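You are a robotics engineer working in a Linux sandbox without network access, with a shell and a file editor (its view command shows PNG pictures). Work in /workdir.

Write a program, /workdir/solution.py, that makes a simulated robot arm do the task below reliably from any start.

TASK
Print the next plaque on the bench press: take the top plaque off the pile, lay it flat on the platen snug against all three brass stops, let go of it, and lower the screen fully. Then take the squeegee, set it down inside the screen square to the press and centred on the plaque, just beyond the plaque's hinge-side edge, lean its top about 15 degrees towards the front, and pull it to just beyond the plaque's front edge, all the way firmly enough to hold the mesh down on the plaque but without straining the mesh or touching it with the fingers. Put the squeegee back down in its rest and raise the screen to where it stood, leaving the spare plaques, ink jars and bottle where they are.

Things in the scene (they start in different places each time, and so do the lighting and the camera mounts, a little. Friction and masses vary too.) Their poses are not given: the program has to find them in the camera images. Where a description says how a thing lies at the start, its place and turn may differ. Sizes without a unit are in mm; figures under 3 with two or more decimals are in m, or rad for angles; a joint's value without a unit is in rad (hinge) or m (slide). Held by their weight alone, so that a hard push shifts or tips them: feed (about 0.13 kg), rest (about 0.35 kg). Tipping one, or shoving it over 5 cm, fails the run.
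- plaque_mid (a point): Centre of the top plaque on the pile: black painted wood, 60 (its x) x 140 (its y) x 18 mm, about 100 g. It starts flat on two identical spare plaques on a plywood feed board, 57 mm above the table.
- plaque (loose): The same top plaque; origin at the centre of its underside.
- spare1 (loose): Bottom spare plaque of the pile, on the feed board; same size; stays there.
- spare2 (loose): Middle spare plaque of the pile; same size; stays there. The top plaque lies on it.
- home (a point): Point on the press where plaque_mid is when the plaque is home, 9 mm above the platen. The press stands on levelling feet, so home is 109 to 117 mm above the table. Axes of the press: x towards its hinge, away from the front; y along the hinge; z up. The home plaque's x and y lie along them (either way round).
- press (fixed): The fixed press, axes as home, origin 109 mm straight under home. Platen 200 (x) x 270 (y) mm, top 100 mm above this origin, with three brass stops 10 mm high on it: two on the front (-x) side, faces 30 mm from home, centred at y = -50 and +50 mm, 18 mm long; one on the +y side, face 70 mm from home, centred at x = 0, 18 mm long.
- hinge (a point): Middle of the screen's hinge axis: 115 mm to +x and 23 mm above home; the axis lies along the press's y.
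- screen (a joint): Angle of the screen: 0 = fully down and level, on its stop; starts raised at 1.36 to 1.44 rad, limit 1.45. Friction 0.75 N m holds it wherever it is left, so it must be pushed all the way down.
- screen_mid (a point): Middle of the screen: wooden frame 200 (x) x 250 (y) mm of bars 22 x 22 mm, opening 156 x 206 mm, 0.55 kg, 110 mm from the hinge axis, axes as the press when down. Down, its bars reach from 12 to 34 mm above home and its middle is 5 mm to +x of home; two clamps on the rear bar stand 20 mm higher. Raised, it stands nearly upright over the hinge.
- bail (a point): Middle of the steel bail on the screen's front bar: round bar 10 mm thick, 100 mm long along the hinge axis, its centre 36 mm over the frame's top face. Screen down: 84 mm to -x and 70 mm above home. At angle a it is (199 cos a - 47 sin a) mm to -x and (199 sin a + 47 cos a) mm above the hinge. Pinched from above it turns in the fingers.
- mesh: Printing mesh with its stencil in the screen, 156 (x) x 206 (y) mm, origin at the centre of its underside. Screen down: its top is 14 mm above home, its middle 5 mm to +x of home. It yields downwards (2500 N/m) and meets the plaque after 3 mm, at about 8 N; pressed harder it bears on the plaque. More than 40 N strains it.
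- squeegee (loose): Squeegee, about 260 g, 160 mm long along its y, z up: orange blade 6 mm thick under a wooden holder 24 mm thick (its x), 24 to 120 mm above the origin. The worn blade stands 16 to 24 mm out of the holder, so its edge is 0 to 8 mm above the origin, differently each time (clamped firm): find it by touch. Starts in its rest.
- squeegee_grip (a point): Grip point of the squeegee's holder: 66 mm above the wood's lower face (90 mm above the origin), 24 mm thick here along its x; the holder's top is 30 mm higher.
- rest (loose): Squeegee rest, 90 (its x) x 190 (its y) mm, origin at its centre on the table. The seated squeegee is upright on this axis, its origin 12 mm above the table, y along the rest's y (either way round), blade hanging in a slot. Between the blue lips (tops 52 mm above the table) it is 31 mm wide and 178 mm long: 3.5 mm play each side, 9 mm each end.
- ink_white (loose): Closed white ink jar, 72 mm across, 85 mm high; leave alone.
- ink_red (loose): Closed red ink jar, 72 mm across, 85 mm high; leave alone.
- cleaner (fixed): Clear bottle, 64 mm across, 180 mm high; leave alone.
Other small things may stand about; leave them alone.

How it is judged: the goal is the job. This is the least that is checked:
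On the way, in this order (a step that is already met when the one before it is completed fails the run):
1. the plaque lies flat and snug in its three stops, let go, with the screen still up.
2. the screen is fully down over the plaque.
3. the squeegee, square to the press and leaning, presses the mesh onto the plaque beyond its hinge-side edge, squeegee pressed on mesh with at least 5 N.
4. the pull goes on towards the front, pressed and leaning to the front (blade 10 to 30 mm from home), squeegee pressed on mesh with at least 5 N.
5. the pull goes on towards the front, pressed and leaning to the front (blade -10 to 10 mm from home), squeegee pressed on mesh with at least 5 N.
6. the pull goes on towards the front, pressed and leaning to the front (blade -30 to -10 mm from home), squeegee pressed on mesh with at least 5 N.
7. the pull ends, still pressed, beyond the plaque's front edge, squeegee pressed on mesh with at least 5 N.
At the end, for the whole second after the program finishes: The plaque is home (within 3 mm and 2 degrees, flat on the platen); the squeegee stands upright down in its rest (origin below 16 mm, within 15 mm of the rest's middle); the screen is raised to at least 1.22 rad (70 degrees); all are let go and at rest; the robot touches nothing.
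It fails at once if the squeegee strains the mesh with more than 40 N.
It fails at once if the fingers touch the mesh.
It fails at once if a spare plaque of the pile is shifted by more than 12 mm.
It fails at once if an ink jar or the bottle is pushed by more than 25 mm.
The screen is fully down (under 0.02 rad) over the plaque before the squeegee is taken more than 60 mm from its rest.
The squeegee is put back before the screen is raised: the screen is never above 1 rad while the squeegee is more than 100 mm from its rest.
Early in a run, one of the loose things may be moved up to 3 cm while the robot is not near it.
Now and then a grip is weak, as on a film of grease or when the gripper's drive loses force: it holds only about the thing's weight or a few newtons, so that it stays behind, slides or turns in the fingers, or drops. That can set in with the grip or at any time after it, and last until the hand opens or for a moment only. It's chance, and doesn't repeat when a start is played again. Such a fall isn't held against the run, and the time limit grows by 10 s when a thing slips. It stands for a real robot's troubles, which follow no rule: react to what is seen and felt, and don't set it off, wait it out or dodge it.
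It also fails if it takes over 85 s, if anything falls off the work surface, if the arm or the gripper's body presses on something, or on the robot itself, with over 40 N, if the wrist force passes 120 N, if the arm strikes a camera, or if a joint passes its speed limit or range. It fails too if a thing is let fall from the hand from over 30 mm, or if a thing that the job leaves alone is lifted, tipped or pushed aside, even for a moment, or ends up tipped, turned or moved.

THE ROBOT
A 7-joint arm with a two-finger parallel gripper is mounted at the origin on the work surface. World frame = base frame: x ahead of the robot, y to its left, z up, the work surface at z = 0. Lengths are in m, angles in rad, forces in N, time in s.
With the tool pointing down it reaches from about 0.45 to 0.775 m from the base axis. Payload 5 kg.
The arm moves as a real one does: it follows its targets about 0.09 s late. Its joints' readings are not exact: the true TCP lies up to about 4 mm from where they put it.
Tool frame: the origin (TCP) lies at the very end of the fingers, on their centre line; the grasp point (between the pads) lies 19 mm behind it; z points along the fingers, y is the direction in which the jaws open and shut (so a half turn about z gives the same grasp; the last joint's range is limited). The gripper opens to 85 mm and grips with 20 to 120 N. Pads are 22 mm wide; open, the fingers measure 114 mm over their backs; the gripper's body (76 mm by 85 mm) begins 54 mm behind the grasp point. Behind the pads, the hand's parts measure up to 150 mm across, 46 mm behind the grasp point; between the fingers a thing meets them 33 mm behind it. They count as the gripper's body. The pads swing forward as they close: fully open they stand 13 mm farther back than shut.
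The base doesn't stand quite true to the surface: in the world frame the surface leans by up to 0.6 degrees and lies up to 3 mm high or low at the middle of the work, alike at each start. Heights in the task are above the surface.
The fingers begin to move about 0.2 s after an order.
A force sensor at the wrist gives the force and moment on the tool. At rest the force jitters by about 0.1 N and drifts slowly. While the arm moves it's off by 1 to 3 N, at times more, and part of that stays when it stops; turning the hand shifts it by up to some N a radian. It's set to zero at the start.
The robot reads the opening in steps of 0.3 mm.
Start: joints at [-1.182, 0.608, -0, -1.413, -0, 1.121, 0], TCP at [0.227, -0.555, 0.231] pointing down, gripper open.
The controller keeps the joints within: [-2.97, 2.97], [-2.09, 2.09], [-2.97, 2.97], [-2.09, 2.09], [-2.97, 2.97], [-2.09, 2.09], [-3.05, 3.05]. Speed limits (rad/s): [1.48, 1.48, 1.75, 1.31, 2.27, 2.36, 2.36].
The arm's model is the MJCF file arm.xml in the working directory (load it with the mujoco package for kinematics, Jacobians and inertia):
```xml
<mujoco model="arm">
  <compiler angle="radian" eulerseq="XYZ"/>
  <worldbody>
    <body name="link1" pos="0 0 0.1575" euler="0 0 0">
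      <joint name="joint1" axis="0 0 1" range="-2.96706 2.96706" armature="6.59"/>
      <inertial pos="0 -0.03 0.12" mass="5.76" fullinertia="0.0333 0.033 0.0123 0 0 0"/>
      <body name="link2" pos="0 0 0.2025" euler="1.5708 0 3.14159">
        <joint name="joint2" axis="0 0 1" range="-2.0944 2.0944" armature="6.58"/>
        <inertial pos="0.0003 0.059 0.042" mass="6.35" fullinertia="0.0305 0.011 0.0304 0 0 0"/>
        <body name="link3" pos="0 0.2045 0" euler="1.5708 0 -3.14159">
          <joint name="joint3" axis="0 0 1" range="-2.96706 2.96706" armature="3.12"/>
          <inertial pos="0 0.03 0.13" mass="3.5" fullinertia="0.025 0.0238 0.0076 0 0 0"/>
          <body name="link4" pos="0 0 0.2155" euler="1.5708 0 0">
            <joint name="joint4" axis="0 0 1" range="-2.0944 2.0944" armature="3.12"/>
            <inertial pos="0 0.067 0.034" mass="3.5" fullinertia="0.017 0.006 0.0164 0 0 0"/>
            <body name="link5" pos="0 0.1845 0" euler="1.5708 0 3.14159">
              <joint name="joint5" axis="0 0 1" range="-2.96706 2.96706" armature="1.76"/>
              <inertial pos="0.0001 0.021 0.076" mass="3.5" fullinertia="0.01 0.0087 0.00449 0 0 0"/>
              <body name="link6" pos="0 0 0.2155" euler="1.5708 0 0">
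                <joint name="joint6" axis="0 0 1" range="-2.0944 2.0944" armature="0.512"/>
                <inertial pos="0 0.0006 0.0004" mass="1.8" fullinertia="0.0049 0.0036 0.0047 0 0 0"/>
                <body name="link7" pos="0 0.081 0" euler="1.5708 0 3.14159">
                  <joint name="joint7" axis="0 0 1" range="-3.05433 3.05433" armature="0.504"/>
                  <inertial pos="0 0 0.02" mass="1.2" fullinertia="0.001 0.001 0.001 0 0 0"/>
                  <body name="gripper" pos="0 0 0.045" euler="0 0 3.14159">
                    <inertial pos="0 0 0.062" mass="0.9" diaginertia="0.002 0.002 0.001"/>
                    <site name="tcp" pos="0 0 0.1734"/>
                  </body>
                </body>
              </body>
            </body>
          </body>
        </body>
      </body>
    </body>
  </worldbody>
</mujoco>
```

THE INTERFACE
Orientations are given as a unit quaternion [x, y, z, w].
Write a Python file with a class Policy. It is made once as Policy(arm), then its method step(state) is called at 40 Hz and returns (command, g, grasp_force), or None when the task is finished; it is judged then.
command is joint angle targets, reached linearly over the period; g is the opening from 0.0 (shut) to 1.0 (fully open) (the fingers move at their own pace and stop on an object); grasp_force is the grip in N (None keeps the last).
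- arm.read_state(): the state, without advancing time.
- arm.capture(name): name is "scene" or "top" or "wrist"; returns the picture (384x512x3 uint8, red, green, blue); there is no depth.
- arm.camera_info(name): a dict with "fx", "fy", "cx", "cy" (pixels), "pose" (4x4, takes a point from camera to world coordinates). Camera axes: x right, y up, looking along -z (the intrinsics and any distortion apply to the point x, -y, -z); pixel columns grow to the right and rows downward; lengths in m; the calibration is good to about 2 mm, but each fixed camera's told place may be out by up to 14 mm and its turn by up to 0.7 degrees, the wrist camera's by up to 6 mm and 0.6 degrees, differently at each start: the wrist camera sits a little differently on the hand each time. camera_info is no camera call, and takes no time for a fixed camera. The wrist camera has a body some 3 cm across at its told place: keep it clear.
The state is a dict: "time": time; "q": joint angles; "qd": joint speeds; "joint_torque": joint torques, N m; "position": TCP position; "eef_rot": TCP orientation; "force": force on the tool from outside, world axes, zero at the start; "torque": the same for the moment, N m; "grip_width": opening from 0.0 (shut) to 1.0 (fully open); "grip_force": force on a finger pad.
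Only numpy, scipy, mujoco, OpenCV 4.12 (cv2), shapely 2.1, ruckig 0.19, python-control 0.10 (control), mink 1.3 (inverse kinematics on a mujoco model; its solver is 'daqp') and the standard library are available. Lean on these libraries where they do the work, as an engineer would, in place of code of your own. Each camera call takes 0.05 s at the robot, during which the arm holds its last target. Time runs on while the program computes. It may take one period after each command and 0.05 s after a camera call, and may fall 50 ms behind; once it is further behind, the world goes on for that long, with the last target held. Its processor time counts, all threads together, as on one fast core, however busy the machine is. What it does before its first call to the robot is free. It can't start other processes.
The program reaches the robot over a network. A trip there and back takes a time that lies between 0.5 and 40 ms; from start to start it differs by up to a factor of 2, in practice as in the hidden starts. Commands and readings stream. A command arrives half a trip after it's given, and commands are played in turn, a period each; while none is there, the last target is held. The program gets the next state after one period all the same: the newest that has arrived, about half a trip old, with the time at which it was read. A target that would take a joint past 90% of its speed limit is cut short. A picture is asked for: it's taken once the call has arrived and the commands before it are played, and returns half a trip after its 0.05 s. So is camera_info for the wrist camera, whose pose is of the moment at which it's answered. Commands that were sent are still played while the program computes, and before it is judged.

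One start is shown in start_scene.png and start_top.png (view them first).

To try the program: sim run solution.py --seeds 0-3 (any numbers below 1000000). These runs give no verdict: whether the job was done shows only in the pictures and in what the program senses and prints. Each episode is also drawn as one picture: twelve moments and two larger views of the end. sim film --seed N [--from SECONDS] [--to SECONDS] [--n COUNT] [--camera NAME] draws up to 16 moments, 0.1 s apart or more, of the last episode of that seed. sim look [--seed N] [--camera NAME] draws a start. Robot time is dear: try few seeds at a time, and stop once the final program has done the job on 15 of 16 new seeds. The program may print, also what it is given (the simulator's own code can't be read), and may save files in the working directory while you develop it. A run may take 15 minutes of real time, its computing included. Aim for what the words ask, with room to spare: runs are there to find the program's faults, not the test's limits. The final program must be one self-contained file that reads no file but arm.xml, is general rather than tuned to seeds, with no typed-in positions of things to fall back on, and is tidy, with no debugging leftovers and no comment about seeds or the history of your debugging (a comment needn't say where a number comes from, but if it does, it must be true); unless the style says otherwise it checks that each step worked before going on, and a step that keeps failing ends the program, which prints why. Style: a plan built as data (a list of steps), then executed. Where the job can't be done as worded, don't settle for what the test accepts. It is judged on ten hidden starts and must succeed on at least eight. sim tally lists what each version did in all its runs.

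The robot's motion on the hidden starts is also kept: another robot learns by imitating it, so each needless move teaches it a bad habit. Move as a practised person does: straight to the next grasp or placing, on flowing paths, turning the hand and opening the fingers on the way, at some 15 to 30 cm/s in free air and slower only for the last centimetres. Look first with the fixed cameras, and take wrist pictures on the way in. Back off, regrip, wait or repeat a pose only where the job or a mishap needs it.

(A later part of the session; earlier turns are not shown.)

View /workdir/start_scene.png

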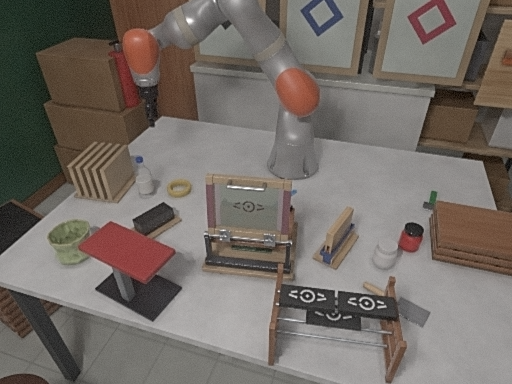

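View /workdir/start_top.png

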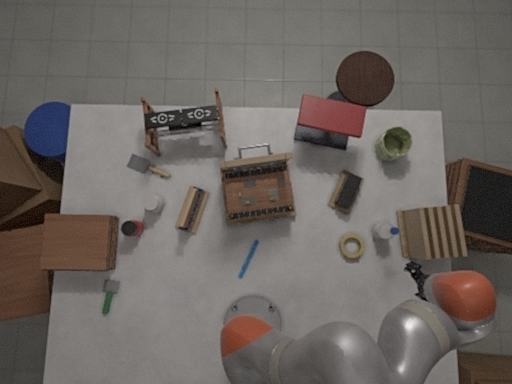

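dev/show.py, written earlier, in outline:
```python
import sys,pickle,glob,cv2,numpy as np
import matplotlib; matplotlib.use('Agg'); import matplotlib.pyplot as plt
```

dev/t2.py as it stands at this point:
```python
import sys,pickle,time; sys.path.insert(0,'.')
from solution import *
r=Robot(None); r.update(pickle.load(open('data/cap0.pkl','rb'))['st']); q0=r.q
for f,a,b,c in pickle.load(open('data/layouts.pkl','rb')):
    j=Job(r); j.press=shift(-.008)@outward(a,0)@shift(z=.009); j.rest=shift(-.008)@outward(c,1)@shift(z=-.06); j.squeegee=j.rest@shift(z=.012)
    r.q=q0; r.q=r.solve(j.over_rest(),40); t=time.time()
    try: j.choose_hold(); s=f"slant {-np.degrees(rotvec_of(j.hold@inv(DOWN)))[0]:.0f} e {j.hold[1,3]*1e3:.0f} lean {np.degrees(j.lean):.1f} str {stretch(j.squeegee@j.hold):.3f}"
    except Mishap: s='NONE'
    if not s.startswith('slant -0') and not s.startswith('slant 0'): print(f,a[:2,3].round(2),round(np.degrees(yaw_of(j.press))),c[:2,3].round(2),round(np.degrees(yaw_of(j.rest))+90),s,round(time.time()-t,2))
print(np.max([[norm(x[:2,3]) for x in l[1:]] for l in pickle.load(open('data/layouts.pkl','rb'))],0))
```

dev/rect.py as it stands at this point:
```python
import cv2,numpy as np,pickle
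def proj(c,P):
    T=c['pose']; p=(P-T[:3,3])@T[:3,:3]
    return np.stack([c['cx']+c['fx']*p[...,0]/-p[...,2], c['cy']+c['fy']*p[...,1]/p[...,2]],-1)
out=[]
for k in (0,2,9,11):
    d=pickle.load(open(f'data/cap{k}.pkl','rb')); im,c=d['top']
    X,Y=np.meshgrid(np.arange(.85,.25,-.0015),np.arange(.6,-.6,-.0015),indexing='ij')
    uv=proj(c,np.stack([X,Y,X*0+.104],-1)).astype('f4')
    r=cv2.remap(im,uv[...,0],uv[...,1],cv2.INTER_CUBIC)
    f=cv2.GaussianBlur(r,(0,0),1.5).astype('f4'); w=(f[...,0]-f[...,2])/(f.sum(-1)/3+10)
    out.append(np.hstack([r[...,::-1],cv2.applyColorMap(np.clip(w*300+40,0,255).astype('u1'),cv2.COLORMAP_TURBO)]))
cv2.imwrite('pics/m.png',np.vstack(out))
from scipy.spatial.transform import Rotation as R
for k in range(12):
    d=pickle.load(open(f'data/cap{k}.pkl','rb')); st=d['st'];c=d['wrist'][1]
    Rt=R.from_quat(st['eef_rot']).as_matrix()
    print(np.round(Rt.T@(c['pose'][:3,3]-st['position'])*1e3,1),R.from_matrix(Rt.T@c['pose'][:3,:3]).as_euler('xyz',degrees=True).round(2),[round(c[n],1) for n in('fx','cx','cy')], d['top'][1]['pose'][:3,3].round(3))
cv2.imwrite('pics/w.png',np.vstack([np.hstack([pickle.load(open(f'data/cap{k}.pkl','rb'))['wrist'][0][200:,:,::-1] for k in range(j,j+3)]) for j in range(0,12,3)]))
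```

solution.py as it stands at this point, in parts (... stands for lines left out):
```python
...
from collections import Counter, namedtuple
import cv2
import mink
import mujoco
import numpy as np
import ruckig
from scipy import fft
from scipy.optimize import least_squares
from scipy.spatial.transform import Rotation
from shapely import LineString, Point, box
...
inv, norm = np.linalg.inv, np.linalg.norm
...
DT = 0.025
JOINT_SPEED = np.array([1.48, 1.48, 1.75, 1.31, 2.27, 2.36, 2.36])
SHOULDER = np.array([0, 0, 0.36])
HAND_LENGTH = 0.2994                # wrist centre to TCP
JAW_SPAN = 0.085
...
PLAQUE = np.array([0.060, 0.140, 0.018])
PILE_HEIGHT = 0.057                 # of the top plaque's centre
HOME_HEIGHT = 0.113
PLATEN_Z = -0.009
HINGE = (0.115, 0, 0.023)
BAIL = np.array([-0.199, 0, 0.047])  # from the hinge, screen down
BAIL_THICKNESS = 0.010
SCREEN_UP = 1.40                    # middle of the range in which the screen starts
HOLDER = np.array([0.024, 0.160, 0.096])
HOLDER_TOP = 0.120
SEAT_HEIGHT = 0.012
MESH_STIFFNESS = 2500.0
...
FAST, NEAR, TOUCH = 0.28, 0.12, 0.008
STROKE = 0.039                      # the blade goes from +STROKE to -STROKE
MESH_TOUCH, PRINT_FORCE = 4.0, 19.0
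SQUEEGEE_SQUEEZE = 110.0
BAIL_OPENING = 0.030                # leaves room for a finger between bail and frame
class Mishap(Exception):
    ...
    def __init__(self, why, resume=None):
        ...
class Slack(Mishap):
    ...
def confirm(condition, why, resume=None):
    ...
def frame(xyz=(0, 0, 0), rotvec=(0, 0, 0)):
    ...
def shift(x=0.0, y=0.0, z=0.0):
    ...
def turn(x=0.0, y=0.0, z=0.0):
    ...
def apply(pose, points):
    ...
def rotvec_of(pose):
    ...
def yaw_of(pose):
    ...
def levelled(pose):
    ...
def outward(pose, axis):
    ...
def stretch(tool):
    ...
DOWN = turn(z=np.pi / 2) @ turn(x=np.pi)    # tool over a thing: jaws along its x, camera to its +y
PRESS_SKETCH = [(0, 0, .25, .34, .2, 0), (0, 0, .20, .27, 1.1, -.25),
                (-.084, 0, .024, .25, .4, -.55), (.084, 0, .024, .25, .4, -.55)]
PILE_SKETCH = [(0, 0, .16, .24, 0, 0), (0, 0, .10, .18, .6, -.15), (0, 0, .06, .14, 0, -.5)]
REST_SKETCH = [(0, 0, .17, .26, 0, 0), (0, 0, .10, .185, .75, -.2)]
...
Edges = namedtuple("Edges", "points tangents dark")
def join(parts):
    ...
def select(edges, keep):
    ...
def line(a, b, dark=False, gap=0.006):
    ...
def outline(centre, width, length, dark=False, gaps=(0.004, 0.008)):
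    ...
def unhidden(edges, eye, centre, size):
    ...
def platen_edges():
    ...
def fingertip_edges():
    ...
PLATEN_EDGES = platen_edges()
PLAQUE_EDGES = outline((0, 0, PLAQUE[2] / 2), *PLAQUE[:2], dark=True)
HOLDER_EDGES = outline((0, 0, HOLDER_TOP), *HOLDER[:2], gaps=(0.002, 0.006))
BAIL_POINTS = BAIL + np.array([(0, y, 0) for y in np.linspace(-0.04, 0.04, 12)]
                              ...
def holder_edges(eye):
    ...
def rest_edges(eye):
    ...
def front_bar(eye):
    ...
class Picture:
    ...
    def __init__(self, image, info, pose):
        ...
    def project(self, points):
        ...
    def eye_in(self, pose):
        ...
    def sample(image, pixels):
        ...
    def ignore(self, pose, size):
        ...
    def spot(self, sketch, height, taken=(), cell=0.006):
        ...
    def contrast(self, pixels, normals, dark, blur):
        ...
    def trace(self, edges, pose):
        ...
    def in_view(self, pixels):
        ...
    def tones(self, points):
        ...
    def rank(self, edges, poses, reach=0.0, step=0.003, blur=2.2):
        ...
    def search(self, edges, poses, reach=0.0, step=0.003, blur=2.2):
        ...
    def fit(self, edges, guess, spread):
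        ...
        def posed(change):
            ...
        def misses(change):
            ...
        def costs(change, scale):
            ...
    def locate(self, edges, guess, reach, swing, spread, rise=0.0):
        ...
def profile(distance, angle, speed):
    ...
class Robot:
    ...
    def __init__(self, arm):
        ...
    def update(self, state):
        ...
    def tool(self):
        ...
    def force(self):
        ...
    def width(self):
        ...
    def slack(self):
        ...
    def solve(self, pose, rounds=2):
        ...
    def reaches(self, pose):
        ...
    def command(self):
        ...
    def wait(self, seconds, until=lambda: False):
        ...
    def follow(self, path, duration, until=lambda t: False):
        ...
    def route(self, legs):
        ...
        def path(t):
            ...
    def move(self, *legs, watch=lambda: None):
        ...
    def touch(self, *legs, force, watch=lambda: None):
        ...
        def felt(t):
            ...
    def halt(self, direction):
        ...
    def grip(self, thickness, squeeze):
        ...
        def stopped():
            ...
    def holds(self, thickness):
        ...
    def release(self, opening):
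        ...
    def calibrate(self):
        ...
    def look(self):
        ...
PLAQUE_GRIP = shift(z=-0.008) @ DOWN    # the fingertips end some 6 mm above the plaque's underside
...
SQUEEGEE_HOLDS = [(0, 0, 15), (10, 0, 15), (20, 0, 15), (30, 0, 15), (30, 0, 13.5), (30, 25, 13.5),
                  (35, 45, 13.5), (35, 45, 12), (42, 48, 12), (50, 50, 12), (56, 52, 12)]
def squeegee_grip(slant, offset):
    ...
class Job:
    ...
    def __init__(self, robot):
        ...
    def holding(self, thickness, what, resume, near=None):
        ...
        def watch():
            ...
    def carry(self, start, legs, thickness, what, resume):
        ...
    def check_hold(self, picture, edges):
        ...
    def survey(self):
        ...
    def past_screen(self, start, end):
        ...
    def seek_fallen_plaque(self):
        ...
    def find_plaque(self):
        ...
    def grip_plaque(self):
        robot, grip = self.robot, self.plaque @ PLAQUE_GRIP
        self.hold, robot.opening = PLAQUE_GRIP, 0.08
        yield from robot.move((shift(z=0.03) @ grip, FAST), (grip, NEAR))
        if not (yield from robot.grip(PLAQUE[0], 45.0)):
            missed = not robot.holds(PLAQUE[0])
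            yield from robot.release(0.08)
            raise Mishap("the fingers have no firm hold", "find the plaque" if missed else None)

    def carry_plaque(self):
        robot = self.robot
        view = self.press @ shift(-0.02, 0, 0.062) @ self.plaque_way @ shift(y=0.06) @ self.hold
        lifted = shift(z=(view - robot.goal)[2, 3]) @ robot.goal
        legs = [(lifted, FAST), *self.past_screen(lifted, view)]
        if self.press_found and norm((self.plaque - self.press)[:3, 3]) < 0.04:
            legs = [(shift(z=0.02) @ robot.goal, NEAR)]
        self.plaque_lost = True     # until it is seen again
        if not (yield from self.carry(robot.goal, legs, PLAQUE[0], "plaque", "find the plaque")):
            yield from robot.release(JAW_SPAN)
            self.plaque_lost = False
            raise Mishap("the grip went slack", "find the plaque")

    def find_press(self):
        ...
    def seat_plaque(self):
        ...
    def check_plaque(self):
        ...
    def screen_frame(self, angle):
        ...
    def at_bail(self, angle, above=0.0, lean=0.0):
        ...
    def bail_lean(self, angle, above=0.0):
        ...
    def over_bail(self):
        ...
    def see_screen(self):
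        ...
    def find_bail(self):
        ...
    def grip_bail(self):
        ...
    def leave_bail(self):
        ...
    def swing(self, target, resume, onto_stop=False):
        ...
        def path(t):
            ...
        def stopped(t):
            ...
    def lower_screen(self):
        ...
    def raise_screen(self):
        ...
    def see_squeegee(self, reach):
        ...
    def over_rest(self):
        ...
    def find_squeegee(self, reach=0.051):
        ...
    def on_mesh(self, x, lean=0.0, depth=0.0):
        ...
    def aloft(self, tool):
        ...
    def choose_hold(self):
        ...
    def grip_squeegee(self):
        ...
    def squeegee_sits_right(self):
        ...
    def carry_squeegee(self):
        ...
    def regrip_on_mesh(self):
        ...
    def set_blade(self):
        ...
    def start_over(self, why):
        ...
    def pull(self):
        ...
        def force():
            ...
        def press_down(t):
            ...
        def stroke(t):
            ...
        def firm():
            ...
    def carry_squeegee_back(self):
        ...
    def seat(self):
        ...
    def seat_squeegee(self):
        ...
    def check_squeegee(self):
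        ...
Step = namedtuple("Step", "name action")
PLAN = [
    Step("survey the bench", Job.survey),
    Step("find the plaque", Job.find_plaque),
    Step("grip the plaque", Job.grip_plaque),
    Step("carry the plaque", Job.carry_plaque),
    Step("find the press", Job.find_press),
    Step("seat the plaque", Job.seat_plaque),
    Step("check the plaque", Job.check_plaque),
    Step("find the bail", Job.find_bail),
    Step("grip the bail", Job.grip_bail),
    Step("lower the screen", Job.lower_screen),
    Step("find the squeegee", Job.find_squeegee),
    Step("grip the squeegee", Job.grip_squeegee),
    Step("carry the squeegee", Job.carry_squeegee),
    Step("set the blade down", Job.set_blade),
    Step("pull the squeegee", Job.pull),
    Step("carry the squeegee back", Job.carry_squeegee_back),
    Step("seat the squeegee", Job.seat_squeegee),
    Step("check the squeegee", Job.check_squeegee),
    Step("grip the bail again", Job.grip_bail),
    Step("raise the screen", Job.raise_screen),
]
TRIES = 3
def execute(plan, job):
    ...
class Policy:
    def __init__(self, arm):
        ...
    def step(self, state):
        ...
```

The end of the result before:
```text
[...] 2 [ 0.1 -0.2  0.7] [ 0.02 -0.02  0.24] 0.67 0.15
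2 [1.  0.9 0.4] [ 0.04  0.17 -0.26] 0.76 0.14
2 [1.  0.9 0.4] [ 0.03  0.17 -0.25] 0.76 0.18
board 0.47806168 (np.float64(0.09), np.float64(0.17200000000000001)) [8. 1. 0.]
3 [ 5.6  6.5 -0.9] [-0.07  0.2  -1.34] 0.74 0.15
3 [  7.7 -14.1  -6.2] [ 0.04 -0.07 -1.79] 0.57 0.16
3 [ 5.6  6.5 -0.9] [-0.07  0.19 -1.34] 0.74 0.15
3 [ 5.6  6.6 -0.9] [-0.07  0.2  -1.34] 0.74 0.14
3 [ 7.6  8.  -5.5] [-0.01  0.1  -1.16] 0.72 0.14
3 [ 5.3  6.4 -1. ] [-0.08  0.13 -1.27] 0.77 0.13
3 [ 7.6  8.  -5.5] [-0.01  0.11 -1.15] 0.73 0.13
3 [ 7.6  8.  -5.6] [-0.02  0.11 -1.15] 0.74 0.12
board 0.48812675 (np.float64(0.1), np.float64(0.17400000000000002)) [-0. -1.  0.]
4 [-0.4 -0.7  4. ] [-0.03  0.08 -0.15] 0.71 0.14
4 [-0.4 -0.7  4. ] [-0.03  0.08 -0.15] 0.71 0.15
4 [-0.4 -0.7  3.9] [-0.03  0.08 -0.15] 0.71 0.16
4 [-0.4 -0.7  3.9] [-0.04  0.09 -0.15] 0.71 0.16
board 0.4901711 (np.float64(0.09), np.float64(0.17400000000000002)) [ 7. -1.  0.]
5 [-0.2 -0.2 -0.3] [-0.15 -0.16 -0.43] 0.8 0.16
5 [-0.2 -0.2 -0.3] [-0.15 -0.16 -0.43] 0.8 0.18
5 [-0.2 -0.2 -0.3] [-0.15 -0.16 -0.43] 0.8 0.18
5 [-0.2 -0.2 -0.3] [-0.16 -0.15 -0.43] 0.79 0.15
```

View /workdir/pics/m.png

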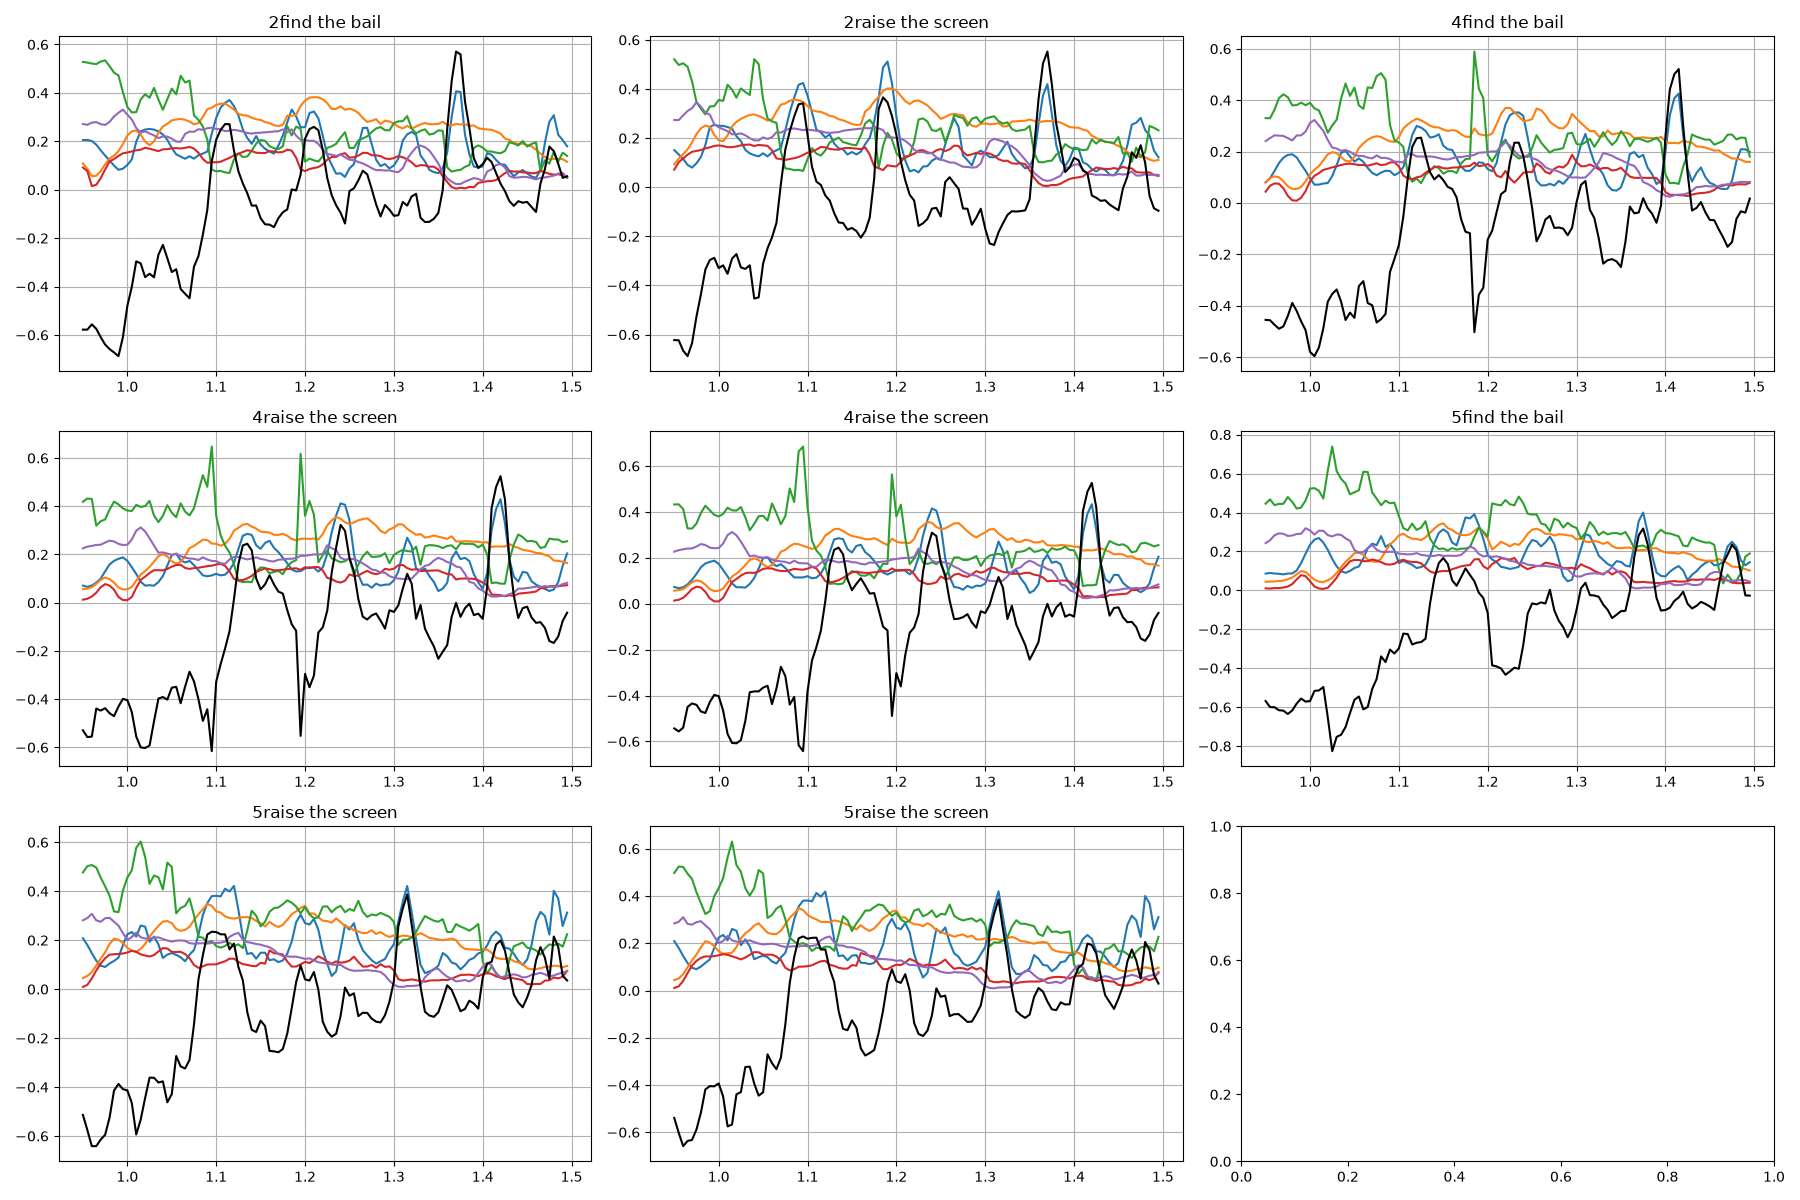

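```bash
cd /workdir; cat > dev/t5.py <<'E'
import sys,pickle,time; sys.path[:0]=['.','dev']
from solution import *
from show import load
import matplotlib.pyplot as plt
info=pickle.load(open('data/cap0.pkl','rb'))['wrist'][1]
fig,ax=plt.subplots(4,1,figsize=(18,14))
for n in sys.argv[1:]:
  L=load(n)
  for name,im,pose,clear,e,g,p,q,uv,tool in L['pics']:
    P=Picture(im,info,pose); P.clear=clear
    def prof(xs,ys,p,z):
        X,Y=np.meshgrid(xs,ys); return P.sample(P.channels,P.project(apply(p,np.dstack([X,Y,X*0+z]))))[...,0]
    if len(e[0])>200:
        s=np.sign(P.eye_in(p)[1]); ls='-' if 'check' in name else ':'
        xs=np.arange(.065,.106,.0001); ys=s*np.arange(.05,.065,.001)
        ax[0].plot(xs*1e3,prof(-xs,ys,p,-.009).mean(0),ls,label=n+name); ax[1].plot(xs*1e3,prof(xs,ys,p,-.009).mean(0),ls)
        ys=np.arange(-.005,.145,.0001); ax[2].plot(ys*1e3,prof(np.arange(.078,.09,.001),s*ys,p,-.009).mean(1),ls)
    if name=='find the plaque':
        z={'2':.0525,'3':.053,'4':.053,'5':.051}[n]; p=shift(z=z-p[2,3])@p
        xs=np.arange(-.06,.06,.0002); ax[3].plot(xs*1e3,prof(xs,np.arange(.078,.084,.001),p,-.045).mean(0))
ax[0].legend();ax[0].set_xticks(range(65,106));ax[1].set_xticks(range(65,106));ax[2].set_xticks(list(np.arange(6)*23.3)+[125,135]);ax[3].set_xticks(range(-60,61,5))
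for a in ax:a.grid()
plt.tight_layout();plt.savefig('pics/m.png')
E
python dev/t5.py 2 4 5
```

View /workdir/pics/m.png

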